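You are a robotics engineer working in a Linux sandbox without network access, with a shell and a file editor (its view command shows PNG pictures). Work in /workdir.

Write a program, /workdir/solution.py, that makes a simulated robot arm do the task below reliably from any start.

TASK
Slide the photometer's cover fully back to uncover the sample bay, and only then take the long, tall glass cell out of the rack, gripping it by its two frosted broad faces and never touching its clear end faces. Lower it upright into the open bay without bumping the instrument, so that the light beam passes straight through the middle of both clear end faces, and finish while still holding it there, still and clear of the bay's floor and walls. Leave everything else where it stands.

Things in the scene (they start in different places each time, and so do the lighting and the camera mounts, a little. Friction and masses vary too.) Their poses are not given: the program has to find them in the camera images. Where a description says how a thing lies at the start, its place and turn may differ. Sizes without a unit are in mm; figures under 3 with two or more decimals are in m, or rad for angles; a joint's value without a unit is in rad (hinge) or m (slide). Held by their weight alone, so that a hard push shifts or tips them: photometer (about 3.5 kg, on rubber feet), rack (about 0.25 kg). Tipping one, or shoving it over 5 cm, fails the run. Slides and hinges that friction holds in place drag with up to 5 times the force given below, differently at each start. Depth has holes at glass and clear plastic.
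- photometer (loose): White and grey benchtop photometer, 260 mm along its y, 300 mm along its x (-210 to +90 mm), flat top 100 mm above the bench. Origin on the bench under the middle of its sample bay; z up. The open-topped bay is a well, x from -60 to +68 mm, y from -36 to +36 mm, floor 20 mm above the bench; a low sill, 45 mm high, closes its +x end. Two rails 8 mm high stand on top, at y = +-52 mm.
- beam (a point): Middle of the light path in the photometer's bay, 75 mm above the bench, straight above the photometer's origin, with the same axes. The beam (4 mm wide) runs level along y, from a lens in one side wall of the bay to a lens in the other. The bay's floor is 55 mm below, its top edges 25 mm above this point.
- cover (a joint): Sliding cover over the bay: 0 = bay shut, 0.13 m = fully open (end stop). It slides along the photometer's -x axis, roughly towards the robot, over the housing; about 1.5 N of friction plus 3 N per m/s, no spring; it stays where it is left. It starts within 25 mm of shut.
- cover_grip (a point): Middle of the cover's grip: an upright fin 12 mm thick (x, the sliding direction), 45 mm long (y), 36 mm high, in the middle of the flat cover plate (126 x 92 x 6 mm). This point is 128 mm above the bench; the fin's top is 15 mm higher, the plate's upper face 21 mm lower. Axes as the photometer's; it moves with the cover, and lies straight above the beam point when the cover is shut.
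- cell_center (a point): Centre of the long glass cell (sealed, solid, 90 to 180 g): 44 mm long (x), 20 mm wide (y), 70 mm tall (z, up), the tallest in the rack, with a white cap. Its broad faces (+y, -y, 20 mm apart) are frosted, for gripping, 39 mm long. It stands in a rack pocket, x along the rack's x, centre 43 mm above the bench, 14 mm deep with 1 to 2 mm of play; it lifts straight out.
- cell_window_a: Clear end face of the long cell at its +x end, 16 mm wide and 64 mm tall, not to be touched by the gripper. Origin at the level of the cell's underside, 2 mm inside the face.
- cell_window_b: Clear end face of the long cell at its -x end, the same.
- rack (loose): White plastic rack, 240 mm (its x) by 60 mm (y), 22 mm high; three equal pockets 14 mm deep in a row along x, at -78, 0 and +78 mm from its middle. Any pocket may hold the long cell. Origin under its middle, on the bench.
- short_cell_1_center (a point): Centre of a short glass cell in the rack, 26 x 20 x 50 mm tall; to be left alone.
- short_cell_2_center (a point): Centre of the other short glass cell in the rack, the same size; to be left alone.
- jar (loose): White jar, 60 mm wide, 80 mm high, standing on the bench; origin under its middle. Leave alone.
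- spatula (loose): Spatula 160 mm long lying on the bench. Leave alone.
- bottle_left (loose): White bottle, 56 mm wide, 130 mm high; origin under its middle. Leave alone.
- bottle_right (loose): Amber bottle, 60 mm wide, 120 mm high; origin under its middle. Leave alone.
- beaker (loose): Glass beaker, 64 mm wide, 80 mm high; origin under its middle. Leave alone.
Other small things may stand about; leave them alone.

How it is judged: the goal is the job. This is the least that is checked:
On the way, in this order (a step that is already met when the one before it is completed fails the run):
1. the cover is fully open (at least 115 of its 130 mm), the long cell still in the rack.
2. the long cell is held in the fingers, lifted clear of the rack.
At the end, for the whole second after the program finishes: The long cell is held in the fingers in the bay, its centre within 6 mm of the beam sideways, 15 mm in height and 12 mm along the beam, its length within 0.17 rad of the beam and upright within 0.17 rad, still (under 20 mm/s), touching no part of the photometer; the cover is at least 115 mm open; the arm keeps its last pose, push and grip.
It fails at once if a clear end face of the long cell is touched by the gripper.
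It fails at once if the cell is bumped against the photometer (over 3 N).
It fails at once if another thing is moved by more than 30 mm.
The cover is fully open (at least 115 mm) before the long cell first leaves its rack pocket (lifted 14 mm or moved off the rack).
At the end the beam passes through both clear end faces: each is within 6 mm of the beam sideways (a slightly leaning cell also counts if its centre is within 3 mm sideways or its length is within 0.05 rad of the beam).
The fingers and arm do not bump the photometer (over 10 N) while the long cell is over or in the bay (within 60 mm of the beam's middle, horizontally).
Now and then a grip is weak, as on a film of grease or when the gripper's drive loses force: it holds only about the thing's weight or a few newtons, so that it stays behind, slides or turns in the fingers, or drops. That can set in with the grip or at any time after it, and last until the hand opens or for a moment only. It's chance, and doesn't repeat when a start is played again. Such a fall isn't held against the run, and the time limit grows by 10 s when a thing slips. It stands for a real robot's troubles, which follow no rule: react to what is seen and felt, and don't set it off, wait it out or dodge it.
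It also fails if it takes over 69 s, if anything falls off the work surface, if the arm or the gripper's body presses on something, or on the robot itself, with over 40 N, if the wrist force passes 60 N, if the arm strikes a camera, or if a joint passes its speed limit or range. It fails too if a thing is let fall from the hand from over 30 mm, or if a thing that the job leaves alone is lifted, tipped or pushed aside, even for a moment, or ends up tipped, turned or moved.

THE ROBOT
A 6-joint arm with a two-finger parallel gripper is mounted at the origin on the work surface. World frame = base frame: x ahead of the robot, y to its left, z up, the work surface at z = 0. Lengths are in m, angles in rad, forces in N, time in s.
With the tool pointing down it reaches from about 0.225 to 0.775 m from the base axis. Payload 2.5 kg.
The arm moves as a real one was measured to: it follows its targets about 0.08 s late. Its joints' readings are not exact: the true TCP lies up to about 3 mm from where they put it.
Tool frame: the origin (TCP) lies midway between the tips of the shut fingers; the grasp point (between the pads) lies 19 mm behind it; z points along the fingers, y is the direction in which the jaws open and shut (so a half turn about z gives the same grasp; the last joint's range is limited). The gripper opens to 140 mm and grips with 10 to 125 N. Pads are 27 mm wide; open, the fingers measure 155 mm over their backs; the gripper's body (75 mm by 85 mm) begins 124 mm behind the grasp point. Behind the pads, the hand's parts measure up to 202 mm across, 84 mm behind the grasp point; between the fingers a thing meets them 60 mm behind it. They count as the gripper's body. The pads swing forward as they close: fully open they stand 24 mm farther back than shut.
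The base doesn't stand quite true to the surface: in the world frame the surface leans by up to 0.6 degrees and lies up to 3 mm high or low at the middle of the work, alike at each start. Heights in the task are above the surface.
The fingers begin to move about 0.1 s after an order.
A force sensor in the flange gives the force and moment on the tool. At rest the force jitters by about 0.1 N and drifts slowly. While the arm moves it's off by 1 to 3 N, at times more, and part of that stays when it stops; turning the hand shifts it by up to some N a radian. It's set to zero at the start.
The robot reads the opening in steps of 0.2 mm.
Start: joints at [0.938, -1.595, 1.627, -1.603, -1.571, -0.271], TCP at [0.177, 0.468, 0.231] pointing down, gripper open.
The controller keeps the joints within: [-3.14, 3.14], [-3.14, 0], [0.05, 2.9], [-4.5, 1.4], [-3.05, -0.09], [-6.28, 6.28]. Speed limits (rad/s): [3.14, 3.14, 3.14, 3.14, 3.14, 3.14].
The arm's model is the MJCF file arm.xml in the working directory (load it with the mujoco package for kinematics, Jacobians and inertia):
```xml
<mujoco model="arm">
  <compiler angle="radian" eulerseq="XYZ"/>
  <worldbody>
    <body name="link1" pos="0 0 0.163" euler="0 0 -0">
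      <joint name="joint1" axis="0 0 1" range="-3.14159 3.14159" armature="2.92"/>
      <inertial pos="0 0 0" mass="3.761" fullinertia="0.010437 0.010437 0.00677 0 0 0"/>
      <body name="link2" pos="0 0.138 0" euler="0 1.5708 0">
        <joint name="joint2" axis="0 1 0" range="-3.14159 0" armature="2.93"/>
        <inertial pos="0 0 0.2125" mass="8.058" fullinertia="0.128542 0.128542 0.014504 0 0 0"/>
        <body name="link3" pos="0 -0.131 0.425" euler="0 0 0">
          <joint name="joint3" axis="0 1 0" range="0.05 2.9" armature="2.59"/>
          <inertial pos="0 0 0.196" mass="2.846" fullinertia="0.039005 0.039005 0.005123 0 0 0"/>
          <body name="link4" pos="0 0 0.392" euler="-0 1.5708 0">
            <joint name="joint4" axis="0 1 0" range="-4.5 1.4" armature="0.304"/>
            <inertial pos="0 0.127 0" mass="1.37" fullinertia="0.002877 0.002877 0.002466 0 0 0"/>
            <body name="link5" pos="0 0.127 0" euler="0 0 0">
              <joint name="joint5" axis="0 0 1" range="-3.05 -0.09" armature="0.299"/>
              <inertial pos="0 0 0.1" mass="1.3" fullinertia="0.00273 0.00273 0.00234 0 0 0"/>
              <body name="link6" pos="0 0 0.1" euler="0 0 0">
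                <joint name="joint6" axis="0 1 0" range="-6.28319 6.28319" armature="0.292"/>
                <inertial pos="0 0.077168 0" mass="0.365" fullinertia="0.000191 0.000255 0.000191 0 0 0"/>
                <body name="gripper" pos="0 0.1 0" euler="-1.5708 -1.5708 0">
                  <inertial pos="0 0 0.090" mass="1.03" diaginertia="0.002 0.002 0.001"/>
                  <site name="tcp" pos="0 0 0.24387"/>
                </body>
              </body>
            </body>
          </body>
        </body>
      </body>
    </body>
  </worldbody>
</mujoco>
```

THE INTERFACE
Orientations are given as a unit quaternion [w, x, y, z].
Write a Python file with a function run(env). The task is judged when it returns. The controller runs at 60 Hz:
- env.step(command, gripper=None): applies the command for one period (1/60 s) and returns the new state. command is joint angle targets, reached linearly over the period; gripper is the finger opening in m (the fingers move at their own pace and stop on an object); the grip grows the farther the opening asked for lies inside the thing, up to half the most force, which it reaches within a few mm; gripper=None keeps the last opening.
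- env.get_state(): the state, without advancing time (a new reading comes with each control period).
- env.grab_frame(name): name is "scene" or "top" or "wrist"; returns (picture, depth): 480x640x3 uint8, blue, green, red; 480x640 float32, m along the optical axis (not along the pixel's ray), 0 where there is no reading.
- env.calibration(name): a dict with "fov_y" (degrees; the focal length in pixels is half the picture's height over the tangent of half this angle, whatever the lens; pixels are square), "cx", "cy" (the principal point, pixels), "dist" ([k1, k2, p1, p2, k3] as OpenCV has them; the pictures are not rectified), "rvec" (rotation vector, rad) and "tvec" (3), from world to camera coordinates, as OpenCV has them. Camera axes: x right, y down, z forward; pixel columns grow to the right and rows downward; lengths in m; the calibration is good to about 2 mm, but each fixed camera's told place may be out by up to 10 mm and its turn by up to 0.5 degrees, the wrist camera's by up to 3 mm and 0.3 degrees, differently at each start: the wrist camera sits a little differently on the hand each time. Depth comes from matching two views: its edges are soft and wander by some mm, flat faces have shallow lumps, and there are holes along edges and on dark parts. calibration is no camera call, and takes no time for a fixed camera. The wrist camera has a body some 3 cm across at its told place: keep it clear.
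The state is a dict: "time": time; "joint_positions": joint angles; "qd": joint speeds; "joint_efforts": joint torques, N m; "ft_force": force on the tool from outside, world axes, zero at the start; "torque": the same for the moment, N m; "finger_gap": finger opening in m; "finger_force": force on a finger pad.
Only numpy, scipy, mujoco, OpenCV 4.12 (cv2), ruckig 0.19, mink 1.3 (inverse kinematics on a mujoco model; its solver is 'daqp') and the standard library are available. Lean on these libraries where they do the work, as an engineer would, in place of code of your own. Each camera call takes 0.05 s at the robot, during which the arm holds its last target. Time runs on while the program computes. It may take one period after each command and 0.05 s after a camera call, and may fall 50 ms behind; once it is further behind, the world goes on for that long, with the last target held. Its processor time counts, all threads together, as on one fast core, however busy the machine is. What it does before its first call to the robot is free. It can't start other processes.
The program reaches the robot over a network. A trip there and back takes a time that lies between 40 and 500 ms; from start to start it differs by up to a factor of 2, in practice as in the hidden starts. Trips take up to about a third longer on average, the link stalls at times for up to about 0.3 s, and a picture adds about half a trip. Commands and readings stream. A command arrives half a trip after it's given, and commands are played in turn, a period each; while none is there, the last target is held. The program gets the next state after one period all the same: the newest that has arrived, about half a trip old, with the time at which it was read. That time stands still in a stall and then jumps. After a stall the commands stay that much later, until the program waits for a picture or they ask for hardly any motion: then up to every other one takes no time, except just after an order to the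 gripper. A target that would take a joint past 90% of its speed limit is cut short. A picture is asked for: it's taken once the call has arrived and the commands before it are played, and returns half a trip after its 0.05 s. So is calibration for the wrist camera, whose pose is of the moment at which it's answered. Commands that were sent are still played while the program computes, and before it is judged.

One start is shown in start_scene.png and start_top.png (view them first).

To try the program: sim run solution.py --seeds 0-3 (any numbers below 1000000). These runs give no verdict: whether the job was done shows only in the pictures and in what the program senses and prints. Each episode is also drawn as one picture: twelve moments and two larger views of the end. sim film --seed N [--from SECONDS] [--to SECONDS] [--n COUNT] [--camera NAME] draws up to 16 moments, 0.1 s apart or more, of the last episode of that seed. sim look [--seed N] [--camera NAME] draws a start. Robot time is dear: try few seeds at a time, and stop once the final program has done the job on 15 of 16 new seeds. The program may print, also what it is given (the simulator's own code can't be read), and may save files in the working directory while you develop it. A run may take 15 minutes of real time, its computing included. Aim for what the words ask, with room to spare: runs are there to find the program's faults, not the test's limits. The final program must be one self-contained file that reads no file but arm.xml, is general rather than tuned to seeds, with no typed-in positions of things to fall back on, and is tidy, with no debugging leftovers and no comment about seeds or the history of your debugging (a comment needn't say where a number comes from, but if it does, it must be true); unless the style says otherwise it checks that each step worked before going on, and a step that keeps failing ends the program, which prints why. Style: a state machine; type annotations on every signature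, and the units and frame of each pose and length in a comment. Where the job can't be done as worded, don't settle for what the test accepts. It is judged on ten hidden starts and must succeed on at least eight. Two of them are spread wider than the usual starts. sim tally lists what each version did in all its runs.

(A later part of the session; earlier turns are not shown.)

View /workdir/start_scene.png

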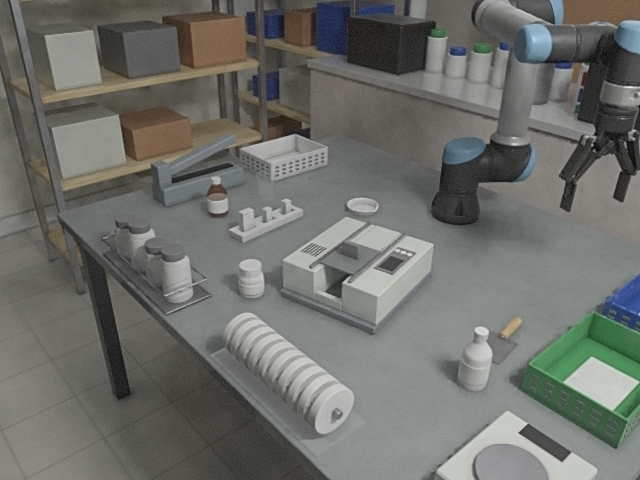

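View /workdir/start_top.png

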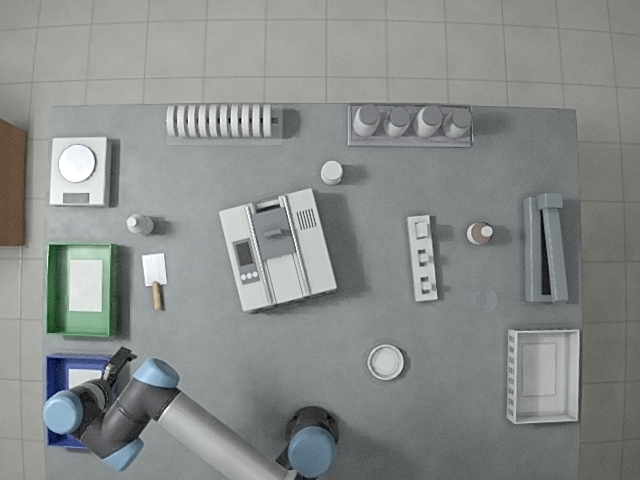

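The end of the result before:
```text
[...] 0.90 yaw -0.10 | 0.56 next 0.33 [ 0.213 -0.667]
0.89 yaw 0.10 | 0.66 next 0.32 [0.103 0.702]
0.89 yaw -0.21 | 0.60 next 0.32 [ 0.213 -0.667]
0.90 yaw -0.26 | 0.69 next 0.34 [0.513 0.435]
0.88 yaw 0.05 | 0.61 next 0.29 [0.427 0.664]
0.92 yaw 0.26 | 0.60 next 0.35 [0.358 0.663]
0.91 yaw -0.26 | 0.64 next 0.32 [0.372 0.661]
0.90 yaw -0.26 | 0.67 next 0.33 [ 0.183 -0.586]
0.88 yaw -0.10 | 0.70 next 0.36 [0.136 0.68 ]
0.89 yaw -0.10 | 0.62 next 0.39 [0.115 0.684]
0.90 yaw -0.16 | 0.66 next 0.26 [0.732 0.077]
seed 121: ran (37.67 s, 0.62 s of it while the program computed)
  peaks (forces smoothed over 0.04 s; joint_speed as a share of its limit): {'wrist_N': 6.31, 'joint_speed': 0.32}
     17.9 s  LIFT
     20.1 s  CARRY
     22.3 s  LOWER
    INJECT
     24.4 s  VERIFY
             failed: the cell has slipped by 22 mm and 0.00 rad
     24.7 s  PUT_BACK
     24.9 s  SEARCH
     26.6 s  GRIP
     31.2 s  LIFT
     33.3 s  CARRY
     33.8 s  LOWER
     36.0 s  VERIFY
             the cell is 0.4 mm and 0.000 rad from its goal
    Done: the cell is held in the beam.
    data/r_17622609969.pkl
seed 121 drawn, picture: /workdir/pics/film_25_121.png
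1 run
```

```bash
cd /workdir; python dev/audit.py 609969; cat solution.py; awk 'length>110' solution.py | wc -l
```

```text
609969 phot shift [0.2 1. ] squeeze dF [-0.2 -0.1 -2.8] [0.7 0.8 0.3] lower dF [1.6 1.4 1.8] beam x 0.7 window [-9.7 -0.6  8.4] pad 61
"""Open a photometer's cover and hold the long glass cell in its beam.

Units are m, rad, s and N throughout. A pose is a 4x4 matrix, in the world
frame unless its comment names another. The other frames are:
  tool        origin at the TCP, z along the fingers, y across the jaws
  photometer  origin on the bench under the beam, z up, the beam along y
  rack        origin on the bench under its middle, x along the pockets
  cell        origin at the long cell's centre, x along its length, z up
"""
from __future__ import annotations

import math
from collections import Counter
from dataclasses import dataclass
from enum import Enum, auto
from typing import Any, Callable

import cv2
import mink
import mujoco
import numpy as np
import ruckig
from scipy.optimize import least_squares
from scipy.spatial.transform import Rotation

Array = np.ndarray

PERIOD = 1 / 60  # s, one control step
REACH = 0.80  # m from the base axis; nothing farther out is looked for
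MAX_VISITS = 5  # times a state may be entered

# Photometer: m, photometer frame.
HOUSING_MIDDLE_X = -0.060
HOUSING_HALF = (0.138, 0.128)  # of the flat top, measured in wrist pictures
HOUSING_TOP = 0.100
BAY_FLOOR = 0.020
BEAM_HEIGHT = 0.075
FIN_TOP = 0.143
FIN_HALF_THICKNESS = 0.006
COVER_TRAVEL = 0.130
COVER_OPEN_ENOUGH = 0.126

# Rack: m, rack frame.
RACK_HALF = (0.120, 0.030)
RACK_TOP = 0.022
POCKETS_X = (-0.078, 0.0, 0.078)
CELL_CENTRE_HEIGHT = 0.043

# Long cell: m, cell frame.
CAP_TOP = 0.035
CAP_HALF_LENGTH = 0.0187  # as the depth pictures show it
CELL_LOWER_EDGES = np.array([[-0.022, 0.0, -0.035], [0.022, 0.0, -0.035]])
GRASP_HEIGHTS = (-0.006, 0.015)  # TCP: the usual and the highest

# Hand: m, tool frame.
PAD_HALF_WIDTH = 0.0135
PAD_THICKNESS = 0.0075
PAD_FREE_LENGTH = 0.050  # behind this the knuckles stand out sideways
KNUCKLE_HALF = (0.025, 0.057)  # x and y at GAP_APPROACH, with room to spare
GAP_OPEN = 0.140
GAP_APPROACH = 0.036
GAP_NEAR = 0.024
GAP_SQUEEZE = 0.010
FIRM_GRIP = 45.0  # N on a pad; a sound squeeze gives about 60

# Plan: m above the bench.
VIEW_HEIGHT = 0.170  # TCP, looking at the photometer or the rack
SEARCH_HEIGHT = 0.230  # TCP, looking for a fallen cell
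PUSH_HEIGHT = 0.118  # TCP, pushing the cover's fin
CARRY_HEIGHT = 0.195  # the cell's centre between rack and bay

# Bench map from the top camera: m, world frame.
MAP_CORNER = np.array([0.10, -0.70])
MAP_STEP = 0.005
MAP_SHAPE = (170, 280)  # cells along x and y


class StepFailed(Exception):
    """A step did not do what it should; the message says what was sensed."""


class GripWeak(StepFailed):
    """The cell is in the fingers, but they do not hold it well."""


class CellLost(StepFailed):
    """The cell has left the fingers."""


# ---------------------------------------------------------------- geometry

def pose(x: float = 0.0, y: float = 0.0, z: float = 0.0, yaw: float = 0.0) -> Array:
    """Upright pose at (x, y, z) m, turned by yaw rad about z."""
    result = np.eye(4)
    result[:3, :3] = Rotation.from_euler("z", yaw).as_matrix()
    result[:3, 3] = x, y, z
    return result


def hand_pose(x: float, y: float, z: float, yaw: float) -> Array:
    """Tool pose pointing down at (x, y, z) m, its x axis turned by yaw rad."""
    return pose(x, y, z, yaw) @ np.diag([1.0, -1.0, -1.0, 1.0])


def yaw_of(frame: Array) -> float:
    """Heading of a pose's x axis, rad."""
    return math.atan2(frame[1, 0], frame[0, 0])


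def at_height(frame: Array, z: float) -> Array:
    """The same pose moved to height z (m, world)."""
    result = frame.copy()
    result[2, 3] = z
    return result


def difference(first: Array, second: Array) -> tuple[float, float]:
    """Distance (m) and angle (rad) between two poses given in the same frame."""
    change = np.linalg.inv(first) @ second
    return float(np.linalg.norm(change[:3, 3])), float(Rotation.from_matrix(change[:3, :3]).magnitude())


def facing(frame: Array, direction: Array) -> Array:
    """The pose or its half turn about z, whichever has its x axis nearer to a world direction."""
    return frame if frame[:3, 0] @ direction >= 0 else frame @ pose(yaw=math.pi)


def transform(frame: Array, points: Array) -> Array:
    """Points (m) given in `frame`, expressed in the frame's parent."""
    return points @ frame[:3, :3].T + frame[:3, 3]


def fit_plane(points: Array, level: float, bands: tuple[float, ...]) -> Array:
    """Plane z = a x + b y + c (m) through the points near `level`, in narrowing bands (m)."""
    design = np.c_[points[:, :2], np.ones(len(points))]
    plane = np.array([0.0, 0.0, level])
    for band in bands:
        near = np.abs(design @ plane - points[:, 2]) < band
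        if near.sum() < 30:
            raise StepFailed("no flat face where one was expected")
        plane = np.linalg.lstsq(design[near], points[near, 2], rcond=None)[0]
    return plane


def above(points: Array, plane: Array) -> Array:
    """Height (m) of points over a plane given in the same frame."""
    return points[..., 2] - points[..., :2] @ plane[:2] - plane[2]


# -------------------------------------------------------------- perception

class Camera:
    """Pixel rays and told pose of one camera."""

    def __init__(self, calibration: dict[str, Any]) -> None:
        focal = 240 / math.tan(math.radians(calibration["fov_y"]) / 2)  # pixels
        matrix = np.array([[focal, 0, calibration["cx"]], [0, focal, calibration["cy"]], [0, 0, 1]])
        pixels = np.stack(np.meshgrid(np.arange(640.0), np.arange(480.0)), -1).reshape(-1, 1, 2)
        flat = cv2.undistortPoints(pixels, matrix, np.asarray(calibration["dist"], float))
        self.rays = np.dstack([flat.reshape(480, 640, 2), np.ones((480, 640))])  # camera frame
        world_in_camera = np.eye(4)
        world_in_camera[:3, :3] = Rotation.from_rotvec(calibration["rvec"]).as_matrix()
        world_in_camera[:3, 3] = calibration["tvec"]
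        self.told_pose = np.linalg.inv(world_in_camera)


@dataclass
class View:
    """One depth picture and where it was taken from."""

    rays: Array  # per pixel, camera frame, z = 1
    depth: Array  # m along the optical axis, 0 in holes
    eye: Array  # camera pose

    def points(self, frame: Array) -> Array:
        """Each pixel's point (m) in the frame whose pose is `frame`; NaN in holes."""
        depth = np.where(self.depth > 0, self.depth, np.nan)
        return transform(np.linalg.inv(frame) @ self.eye, self.rays * depth[..., None])

    def on_plane(self, pixels: Array, frame: Array, plane: Array) -> Array:
        """Where the masked pixels' rays meet a plane; plane and points (m) in `frame`."""
        eye = np.linalg.inv(frame) @ self.eye
        rays = self.rays[pixels] @ eye[:3, :3].T
        reach = -above(eye[:3, 3], plane) / (rays[:, 2] - rays[:, :2] @ plane[:2])
        return eye[:3, 3] + rays * reach[:, None]


def square(side: int) -> Array:
    """Morphology kernel, side in pixels."""
    return np.ones((side, side), np.uint8)


def largest_patch(mask: Array, least: int, name: str) -> Array:
    """The mask's largest connected patch, pinholes filled; it needs `least` pixels."""
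    solid = cv2.morphologyEx(mask.astype(np.uint8), cv2.MORPH_CLOSE, square(3))
    solid = cv2.morphologyEx(solid, cv2.MORPH_OPEN, square(3))
    count, labels, stats, _ = cv2.connectedComponentsWithStats(solid)
    if count < 2 or stats[1:, cv2.CC_STAT_AREA].max() < least:
        raise StepFailed(f"{name} is not in sight")
    return labels == 1 + np.argmax(stats[1:, cv2.CC_STAT_AREA])


def mount_error(points: Array) -> Array:
    """Shift (m, tool frame) of the wrist camera's points, from the fully open pads among them."""
    x, y, z = points.reshape(-1, 3).T
    inner, front = [], []
    for side in (-1, 1):
        pad = (np.abs(side * y - GAP_OPEN / 2) < 0.015) & (z > -0.070) & (z < -0.035)
        face = pad & (np.abs(x) < 0.007)
        if face.sum() < 100:
            raise StepFailed("the finger pads are not in sight")
        inner.append(np.median(y[face]))
        front.append(np.percentile(x[pad], 97))
    return np.array([np.mean(front) - PAD_HALF_WIDTH, np.mean(inner), 0.0])


def bench_maps(view: View, picture: Array) -> tuple[Array, Array, Array]:
    """Maps of height over the bench (m) and of whiteness, and the bench's plane (world)."""
    points = view.points(np.eye(4))
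    index = np.rint((points[..., :2] - MAP_CORNER) / MAP_STEP)
    inside = np.all((index >= 0) & (index < MAP_SHAPE), axis=-1) & (points[..., 2] > -0.05)
    points = points[inside]
    cells = np.ravel_multi_index(index[inside].astype(int).T, MAP_SHAPE)
    bench = fit_plane(points[::7], float(np.median(points[:, 2])), (0.02, 0.01, 0.007))

    def spread(values: Array) -> Array:
        sums = np.bincount(cells, values, MAP_SHAPE[0] * MAP_SHAPE[1])
        return cv2.GaussianBlur(sums.reshape(MAP_SHAPE).astype(np.float32), (0, 0), 0.7)

    weight = spread(np.ones(len(points))) + 1e-6
    return spread(above(points, bench)) / weight, spread(picture.min(axis=2)[inside]) / weight, bench


def find_box(evidence: Array, half: tuple[float, float], bench: Array, name: str) -> Array:
    """Pose of the box (half sizes, m) that stands out most in a bench map of values 0 to 1."""
    side = int(math.hypot(*MAP_SHAPE))
    inner = tuple(2 * round(h / MAP_STEP) + 1 for h in half[::-1])
    outer = (inner[0] + 8, inner[1] + 8)
    share = inner[0] * inner[1] / (outer[0] * outer[1])
    places = MAP_CORNER + MAP_STEP * np.moveaxis(np.indices(MAP_SHAPE), 0, -1)
    evidence = (evidence * (np.linalg.norm(places, axis=-1) < REACH + half[0] / 2)).astype(np.float32)
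    best, found = 0.0, np.eye(4)
    for degrees in range(-90, 90, 3):
        turn = cv2.getRotationMatrix2D((MAP_SHAPE[1] / 2, MAP_SHAPE[0] / 2), -degrees, 1.0)
        turn[:, 2] += (side - MAP_SHAPE[1]) / 2, (side - MAP_SHAPE[0]) / 2
        turned = cv2.warpAffine(evidence, turn, (side, side))
        contrast = (cv2.blur(turned, inner) - cv2.blur(turned, outer)) / (1 - share)
        _, score, _, where = cv2.minMaxLoc(contrast)
        if score > best:
            x, y = MAP_CORNER + MAP_STEP * (cv2.invertAffineTransform(turn) @ [*where, 1])[::-1]
            best, found = score, pose(x, y, bench @ [x, y, 1], math.radians(degrees))
    if best < 0.25:
        raise StepFailed(f"the {name} is not in the top camera's picture")
    return found


def find_photometer(height: Array, bench: Array) -> Array:
    """Rough pose of the photometer in the height map; the fin tells which way it faces."""
    middle = find_box((height > 0.06) & (height < 0.15), HOUSING_HALF, bench, "photometer")
    fin_zone = np.stack(np.meshgrid(np.linspace(-0.035, 0.01, 10), np.linspace(-0.015, 0.015, 7), 0.0), -1)

    def fin_height(candidate: Array) -> float:
        index = np.rint((transform(candidate, fin_zone)[..., :2] - MAP_CORNER) / MAP_STEP).astype(int)
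        index = np.clip(index, 0, np.subtract(MAP_SHAPE, 1))
        return float(height[index[..., 0], index[..., 1]].mean(axis=0).max())

    turns = [middle @ pose(yaw=k * math.pi / 2) @ pose(-HOUSING_MIDDLE_X) for k in (-1, 0, 1)]
    return max(turns, key=fin_height)


def find_rack(height: Array, white: Array, bench: Array) -> Array:
    """Rough pose of the rack: a low box that is whiter than the bench."""
    whiter = np.clip((white / np.median(white[np.abs(height) < 0.005]) - 1) / 0.4, 0, 1)
    raised = np.clip(height / RACK_TOP, 0, 1)
    return find_box((raised + whiter) / 2 * (height < 0.085), RACK_HALF, bench, "rack")


def fit_box(view: View, guess: Array, half: tuple[float, float], top: float, name: str) -> Array:
    """Pose of a box's base from its top face's outline; half sizes and top in m."""
    points = view.points(guess)
    beyond = np.max(np.abs(points[..., :2]) - half, axis=-1)
    face = points[(beyond < 0) & (np.abs(points[..., 2] - top) < 0.014)][::3]
    if len(face) < 300:
        raise StepFailed(f"the {name}'s top is not in sight")
    plane = fit_plane(face, float(np.median(face[:, 2])), (0.004, 0.002, 0.0015))
    height = above(points, plane)
    patch = largest_patch((height > -0.008) & (height < 0.012) & (beyond < 0.04), 1500, name)

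    # Only where the face ends over something lower is the patch's border the box's edge.
    lower = cv2.dilate((height < -0.015).astype(np.uint8), square(9)) > 0
    hidden = cv2.dilate((height > 0.015).astype(np.uint8), square(13)) > 0
    border = patch & (cv2.erode(patch.astype(np.uint8), square(3)) == 0)
    outline = view.on_plane(border & lower & ~hidden, guess, plane)

    def overhang(fit: Array) -> Array:
        local = transform(np.linalg.inv(pose(fit[0], fit[1], 0.0, fit[2])), outline)
        return np.abs(local[:, :2]) - half - fit[3]

    fit = np.zeros(4)  # x, y (m), yaw (rad) in the guess's frame, and the edges' blur (m)
    for scale in (0.008, 0.001):
        fit = least_squares(lambda f: overhang(f).max(axis=1), fit, loss="cauchy", f_scale=scale).x
    on_edges = (np.abs(overhang(fit)) < 0.002).sum(axis=0)
    if on_edges.min() < 25 or abs(fit[3]) > 0.004:
        raise StepFailed(f"the {name}'s outline does not match its size")
    return guess @ pose(fit[0], fit[1], plane @ [fit[0], fit[1], 1] - top, fit[2])


def fit_photometer(view: View, guess: Array) -> Array:
    """The photometer's pose from a wrist view over it."""
    middle = fit_box(view, guess @ pose(HOUSING_MIDDLE_X), HOUSING_HALF, HOUSING_TOP, "photometer")
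    return middle @ pose(-HOUSING_MIDDLE_X)


def cover_opening(view: View, photometer: Array) -> float:
    """How far the cover is open (m), from the top of its fin."""
    points = view.points(photometer)
    x, y, z = np.moveaxis(points, -1, 0)
    fin = (np.abs(z - FIN_TOP) < 0.005) & (np.abs(y) < 0.03) & (x > -0.16) & (x < 0.03)
    fin = largest_patch(fin, 100, "the cover's fin")
    return -float(view.on_plane(fin, photometer, np.array([0, 0, FIN_TOP]))[:, 0].mean())


def fit_cell(view: View, guess: Array) -> Array:
    """The long cell's pose from its cap, given a guess that is turned right."""
    x, y, z = np.moveaxis(view.points(guess), -1, 0)
    near = (np.abs(z - CAP_TOP) < 0.005) & (np.abs(x) < 0.03) & (np.abs(y) < 0.018)
    patch = largest_patch(near, 150, "the long cell's cap")
    top = float(np.nanmedian(z[patch]))
    low, high = np.percentile(view.on_plane(patch, guess, np.array([0, 0, top]))[:, :2], [2, 98], axis=0)
    if abs(high[0] - low[0] - 2 * CAP_HALF_LENGTH) > 0.008:
        raise StepFailed("the cap in sight is not as long as the long cell's")
    return guess @ pose(*(low + high) / 2, top - CAP_TOP)


def find_cell_in_rack(view: View, rack: Array) -> Array:
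    """Pose of the long cell, the only one whose cap stands so high in the rack."""
    for pocket in POCKETS_X:
        try:
            return fit_cell(view, rack @ pose(pocket, 0.0, CELL_CENTRE_HEIGHT))
        except StepFailed:
< truncated lines 342-486 >
...condition: Callable[[], bool], timeout: float) -> bool:
        """Hold still until the condition is met, for `timeout` s at most."""
        for _ in range(round(timeout / PERIOD)):
            if condition():
                return True
            self.step()
        return False

    def set_gap(self, gap: float) -> None:
        """Bring the empty fingers to an opening (m)."""
        self.step(gap)
        if not self.wait_for(lambda: abs(self.state["finger_gap"] - gap) < 0.002, 3.5):
            raise StepFailed(f"the fingers do not reach an opening of {gap * 1e3:.0f} mm")

    def squeeze(self) -> bool:
        """Close softly on the cell; True once the pads press firmly.

        The hand rises a little meanwhile, since the closing pads swing down.
        """
        self.set_gap(GAP_NEAR)
        start = self.tool
        for part in np.linspace(0.0, 1.0, 30):
            self.aim(pose(z=0.0015 * part) @ start)
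            self.step(float(GAP_NEAR + part * (GAP_SQUEEZE - GAP_NEAR)))
        return self.wait_for(lambda: not self.is_slack(), 1.5)

    def is_empty(self) -> bool:
        """Whether the squeezing fingers have closed on nothing."""
        return self.state["finger_gap"] < GAP_SQUEEZE + 0.004 and self.is_slack()

    def is_slack(self) -> bool:
        """Whether the pads press less than a sound squeeze does."""
        return self.state["finger_force"] < FIRM_GRIP

    def force(self, readings: int = 6) -> Array:
        """Mean force on the tool (N, world axes) over some periods at rest."""
        total = np.zeros(3)
        for _ in range(readings):
            self.step()
            total += self.state["ft_force"]
        return total / readings

    def look(self) -> View:
        """Come to rest and take a wrist picture."""
        self.settle()
        _, depth = self.env.grab_frame("wrist")
        self.state = self.env.get_state()
        return View(self.camera.rays, depth, self.tool @ self.mount)

    def look_from(self, tool: Array) -> View:
        """Take the empty hand up and over to a tool pose, open it wide and take a picture."""
        self.rise(tool[2, 3])
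        self.step(GAP_OPEN)
        self.move(tool)
        self.set_gap(GAP_OPEN)
        return self.look()


# --------------------------------------------------------------------- job

class State(Enum):
    SURVEY = auto()
    INSPECT_COVER = auto()
    PUSH_COVER = auto()
    FIND_CELL = auto()
    GRIP = auto()
    LIFT = auto()
    CARRY = auto()
    LOWER = auto()
    VERIFY = auto()
    PUT_BACK = auto()
    SEARCH = auto()
    DONE = auto()


# Where a failed state leads; one that is not listed is tried again.
AFTER_FAILURE = {
    State.PUSH_COVER: State.INSPECT_COVER,
    State.FIND_CELL: State.SEARCH,
    State.GRIP: State.FIND_CELL,
    State.LIFT: State.PUT_BACK,
    State.LOWER: State.CARRY,
}


class Job:
    """The state machine: each state's method does its step, checks it and names the next."""

    def __init__(self, env: Any) -> None:
        self.env = env
        self.robot = Robot(env)
        self.photometer = np.eye(4)
        self.rack = np.eye(4)
        self.opening = 0.0  # m, of the cover
        self.cell = np.eye(4)  # where the cell was last seen
        self.pocket: Array | None = None  # the cell's pose when first gripped
        self.grasp = np.eye(4)  # planned tool pose, cell frame
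        self.held = np.eye(4)  # cell pose, tool frame
        self.has_slipped = False  # since the fingers last closed

    def run(self) -> None:
        """Go through the states until the job is done or a step keeps failing."""
        steps: dict[State, Callable[[], State]] = {
            State.SURVEY: self.survey,
            State.INSPECT_COVER: self.inspect_cover,
            State.PUSH_COVER: self.push_cover,
            State.FIND_CELL: self.find_cell,
            State.GRIP: self.grip,
            State.LIFT: self.lift,
            State.CARRY: self.carry,
            State.LOWER: self.lower,
            State.VERIFY: self.verify,
            State.PUT_BACK: self.put_back,
            State.SEARCH: self.search,
        }
        visits: Counter[State] = Counter()
        state, trouble = State.SURVEY, "its result does not pass the check"
        while state is not State.DONE:
            visits[state] += 1
            if visits[state] > MAX_VISITS:
                print(f"Giving up: {state.name} was tried {MAX_VISITS} times; {trouble}.")
                return
            print(f"{self.robot.state['time']:5.1f} s  {state.name}")
            try:
                state = steps[state]()
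            except StepFailed as failure:
                trouble = str(failure)
                print(f"         failed: {trouble}")
                if isinstance(failure, CellLost):
                    state = State.SEARCH
                elif isinstance(failure, GripWeak):
                    state = State.PUT_BACK
                else:
                    state = AFTER_FAILURE.get(state, state)
        print("Done: the cell is held in the beam.")

    # Helpers

    def over_cover(self, x: float, z: float) -> Array:
        """Tool pose at (x, 0, z) m in the photometer frame, the jaws along the cover's slide."""
        return self.photometer @ hand_pose(x, 0.0, z, math.pi / 2)

    def over_beam(self, z: float) -> Array:
        """Cell pose in line with the beam, its centre z m above the bench."""
        return self.photometer @ pose(z=z, yaw=math.pi / 2)

    def holding_at(self, cell: Array) -> Array:
        """Tool pose that brings the held cell to a pose."""
        return cell @ np.linalg.inv(self.held)

    def held_in_photometer(self) -> Array:
        """The held cell's pose in the photometer frame."""
        return np.linalg.inv(self.photometer) @ self.robot.tool @ self.held

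    def rests_in_bay(self) -> bool:
        """Whether the held cell has slid down onto the bay's floor."""
        cell = self.held_in_photometer()
        lowest = transform(cell, CELL_LOWER_EDGES)[:, 2].min()
        return bool(np.linalg.norm(cell[:2, 3]) < 0.04 and lowest < BAY_FLOOR + 0.004)

    def require_cell(self) -> None:
        """Note where the hand has the cell, and fail if the fingers are empty."""
        self.cell = self.robot.tool @ self.held
        if self.robot.is_empty():
            raise CellLost("the cell has left the fingers")

    def measure_held(self, view: View) -> bool:
        """Update the cell's pose in the hand; True if it has moved there."""
        self.require_cell()
        before, self.held = self.held, cell_in_hand(view, self.robot.tool)
        distance, angle = difference(before, self.held)
        return distance > 0.002 or angle > 0.04

    def follow_slip(self, view: View) -> None:
        """Allow for one small slip that has stopped; any more calls for a new grip."""
        if not self.measure_held(view):
            return
        distance, angle = difference(np.linalg.inv(self.grasp), self.held)
        slip = f"the cell has slipped by {distance * 1e3:.0f} mm and {angle:.2f} rad"
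        if self.has_slipped or distance > 0.017 or angle > 0.25 or self.measure_held(self.robot.look()):
            raise GripWeak(slip)
        print(f"         {slip}, and has stopped")
        self.has_slipped = True

    def carry_over(self, cell: Array) -> None:
        """Take the held cell up, and across until it hangs at carrying height over a pose."""
        robot = self.robot
        goal = self.holding_at(at_height(cell, self.photometer[2, 3] + CARRY_HEIGHT))
        robot.rise(goal[2, 3], acceleration=0.7)
        robot.move(goal, acceleration=0.7, stop=robot.is_empty)
        self.require_cell()

    # States

    def survey(self) -> State:
        """Correct the wrist camera's mount, and find photometer and rack from above."""
        robot = self.robot
        robot.mount = pose(*-mount_error(robot.look().points(robot.tool))) @ robot.mount
        camera = Camera(self.env.calibration("top"))
        picture, depth = self.env.grab_frame("top")
        height, white, bench = bench_maps(View(camera.rays, depth, camera.told_pose), picture)
        self.photometer = find_photometer(height, bench)
        self.rack = self.cell = facing(find_rack(height, white, bench), self.photometer[:3, 1])
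        return State.INSPECT_COVER

    def inspect_cover(self) -> State:
        """Measure the photometer's pose and the cover's opening from close by."""
        view = self.robot.look_from(self.over_cover(-0.03 - self.opening / 2, VIEW_HEIGHT))
        self.photometer = fit_photometer(view, self.photometer)
        self.opening = cover_opening(view, self.photometer)
        print(f"         the cover is {self.opening * 1e3:.0f} mm open")
        return State.FIND_CELL if self.opening > COVER_OPEN_ENOUGH else State.PUSH_COVER

    def push_cover(self) -> State:
        """Push the fin back with shut fingers, creeping until the end stop is felt."""
        robot = self.robot
        along = self.photometer[:3, 0]

        def touching(opening: float, z: float = PUSH_HEIGHT) -> Array:
            """Tool pose z m above the bench, against the fin of a cover `opening` m open."""
            return self.over_cover(FIN_HALF_THICKNESS + PAD_THICKNESS - opening, z)

        def resists(limit: float) -> Callable[[], bool]:
            """Test for the push growing by `limit` N from what it is now."""
            before = robot.force() @ along
            return lambda: robot.state["ft_force"] @ along > before + limit

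        robot.step(0.0)
        robot.move(touching(self.opening - 0.008, VIEW_HEIGHT))
        robot.set_gap(0.0)
        robot.move_guarded(touching(self.opening - 0.008), 0.1, 10.0)
        free = robot.move(touching(COVER_TRAVEL - 0.002), 0.06, 0.3, resists(18.0))
        if free:
            robot.settle()
            robot.move(touching(COVER_TRAVEL + 0.0025), 0.002, stop=resists(1.5))
        robot.move(pose(*0.008 * along) @ robot.tool, 0.1)
        if not free:
            raise StepFailed("the cover is stuck")
        self.opening = COVER_TRAVEL
        return State.INSPECT_COVER

    def find_cell(self) -> State:
        """Measure the rack's pose and pick out the long cell."""
        view = self.robot.look_from(self.rack @ hand_pose(-0.03, 0.0, VIEW_HEIGHT, 0.0))
        self.rack = fit_box(view, self.rack, RACK_HALF, RACK_TOP, "rack")
        self.cell = find_cell_in_rack(view, self.rack)
        self.grasp = grasp_pose(view, self.cell)
        return State.GRIP

    def grip(self) -> State:
        """Come down over the cell and close the pads on the middle of its frosted faces."""
        robot = self.robot
        robot.set_gap(GAP_APPROACH)
        robot.move(at_height(self.cell @ pose(z=0.07) @ self.grasp, robot.tool[2, 3]))
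        robot.move(self.cell @ pose(z=0.07) @ self.grasp)
        self.cell = fit_cell(robot.look(), self.cell)
        robot.move(self.cell @ pose(z=0.055) @ self.grasp)
        robot.move_guarded(self.cell @ self.grasp, 0.08, 10.0)
        self.held, self.has_slipped = cell_in_hand(robot.look(), robot.tool), False
        if abs(self.held[0, 3]) > 0.004:
            raise StepFailed("the pads are not over the middle of the frosted faces")
        if self.pocket is None:
            self.pocket = robot.tool @ self.held
        if not robot.squeeze():
            robot.set_gap(GAP_APPROACH)
            raise StepFailed("the fingers get no firm grip")
        return State.LIFT

    def lift(self) -> State:
        """Lift the cell just clear of its pocket and then to carrying height, checking the grip."""
        robot = self.robot
        clear = pose(z=0.02) @ robot.tool
        high = at_height(robot.tool, self.holding_at(self.over_beam(CARRY_HEIGHT))[2, 3])
        for goal in (clear, high):
            robot.move(goal, acceleration=0.6, stop=robot.is_slack)
            if self.measure_held(robot.look()):
                raise GripWeak("the cell slides in the fingers")
            if robot.is_slack():
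                raise GripWeak("the fingers have lost their force")
        return State.CARRY

    def carry(self) -> State:
        """Bring the cell over the bay, and measure both in one picture."""
        self.carry_over(self.over_beam(CARRY_HEIGHT))
        view = self.robot.look()
        self.follow_slip(view)
        self.photometer = fit_photometer(view, self.photometer)
        return State.LOWER

    def lower(self) -> State:
        """Line the cell up with the beam and lower it straight into the bay."""
        robot = self.robot
        height = np.clip(self.held_in_photometer()[2, 3], BEAM_HEIGHT, CARRY_HEIGHT - 0.03)
        robot.move(self.holding_at(self.over_beam(height)), 0.1, 0.5)
        robot.move_guarded(self.holding_at(self.over_beam(BEAM_HEIGHT)), 0.1, 10.0)
        return State.VERIFY

    def verify(self) -> State:
        """See that the cell hangs still in the beam."""
        self.follow_slip(self.robot.look())
        distance, angle = difference(self.over_beam(BEAM_HEIGHT), self.robot.tool @ self.held)
        print(f"         the cell is {distance * 1e3:.1f} mm and {angle:.3f} rad from its goal")
        return State.DONE if distance < 0.002 and angle < 0.04 else State.LOWER

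    def put_back(self) -> State:
        """Let go of the cell to grip it anew: in its pocket, unless it already stands in the bay."""
        robot = self.robot
        if self.rests_in_bay():
            robot.set_gap(GAP_APPROACH)
            return State.SEARCH
        if np.linalg.norm((robot.tool @ self.held - self.pocket)[:2, 3]) > 0.02:
            self.carry_over(self.pocket)
            self.measure_held(robot.look())
        if (robot.tool @ self.held - self.pocket)[2, 3] > 0.03:
            robot.move(self.holding_at(pose(z=0.025) @ self.pocket), 0.25, 0.7)
            self.measure_held(robot.look())
        clearance = (robot.tool @ self.held - self.pocket)[2, 3]
        robot.move(self.holding_at(pose(z=np.clip(clearance, 0.002, 0.018)) @ self.pocket), 0.08, 0.4)
        try:
            robot.move_guarded(self.holding_at(pose(z=0.002) @ self.pocket), 0.02, 6.0)
        finally:
            self.measure_held(robot.look())
        robot.set_gap(GAP_APPROACH)
        return State.FIND_CELL

    def search(self) -> State:
        """Look for the cell where it was last seen, and in the rack."""
        for place in (self.cell, self.rack):
            x, y = place[:2, 3]
            view = self.robot.look_from(hand_pose(x, y, self.rack[2, 3] + SEARCH_HEIGHT, yaw_of(place)))
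            cell = find_standing_cell(view)
            if cell is not None:
                self.cell = facing(cell, self.photometer[:3, 1])
                self.grasp = grasp_pose(view, self.cell)
                return State.GRIP
        raise StepFailed("the long cell is not standing anywhere, so its frosted faces cannot be gripped")


def run(env: Any) -> None:
    """Do the job on the robot behind `env`."""
    cv2.setNumThreads(1)
    Job(env).run()
0
```

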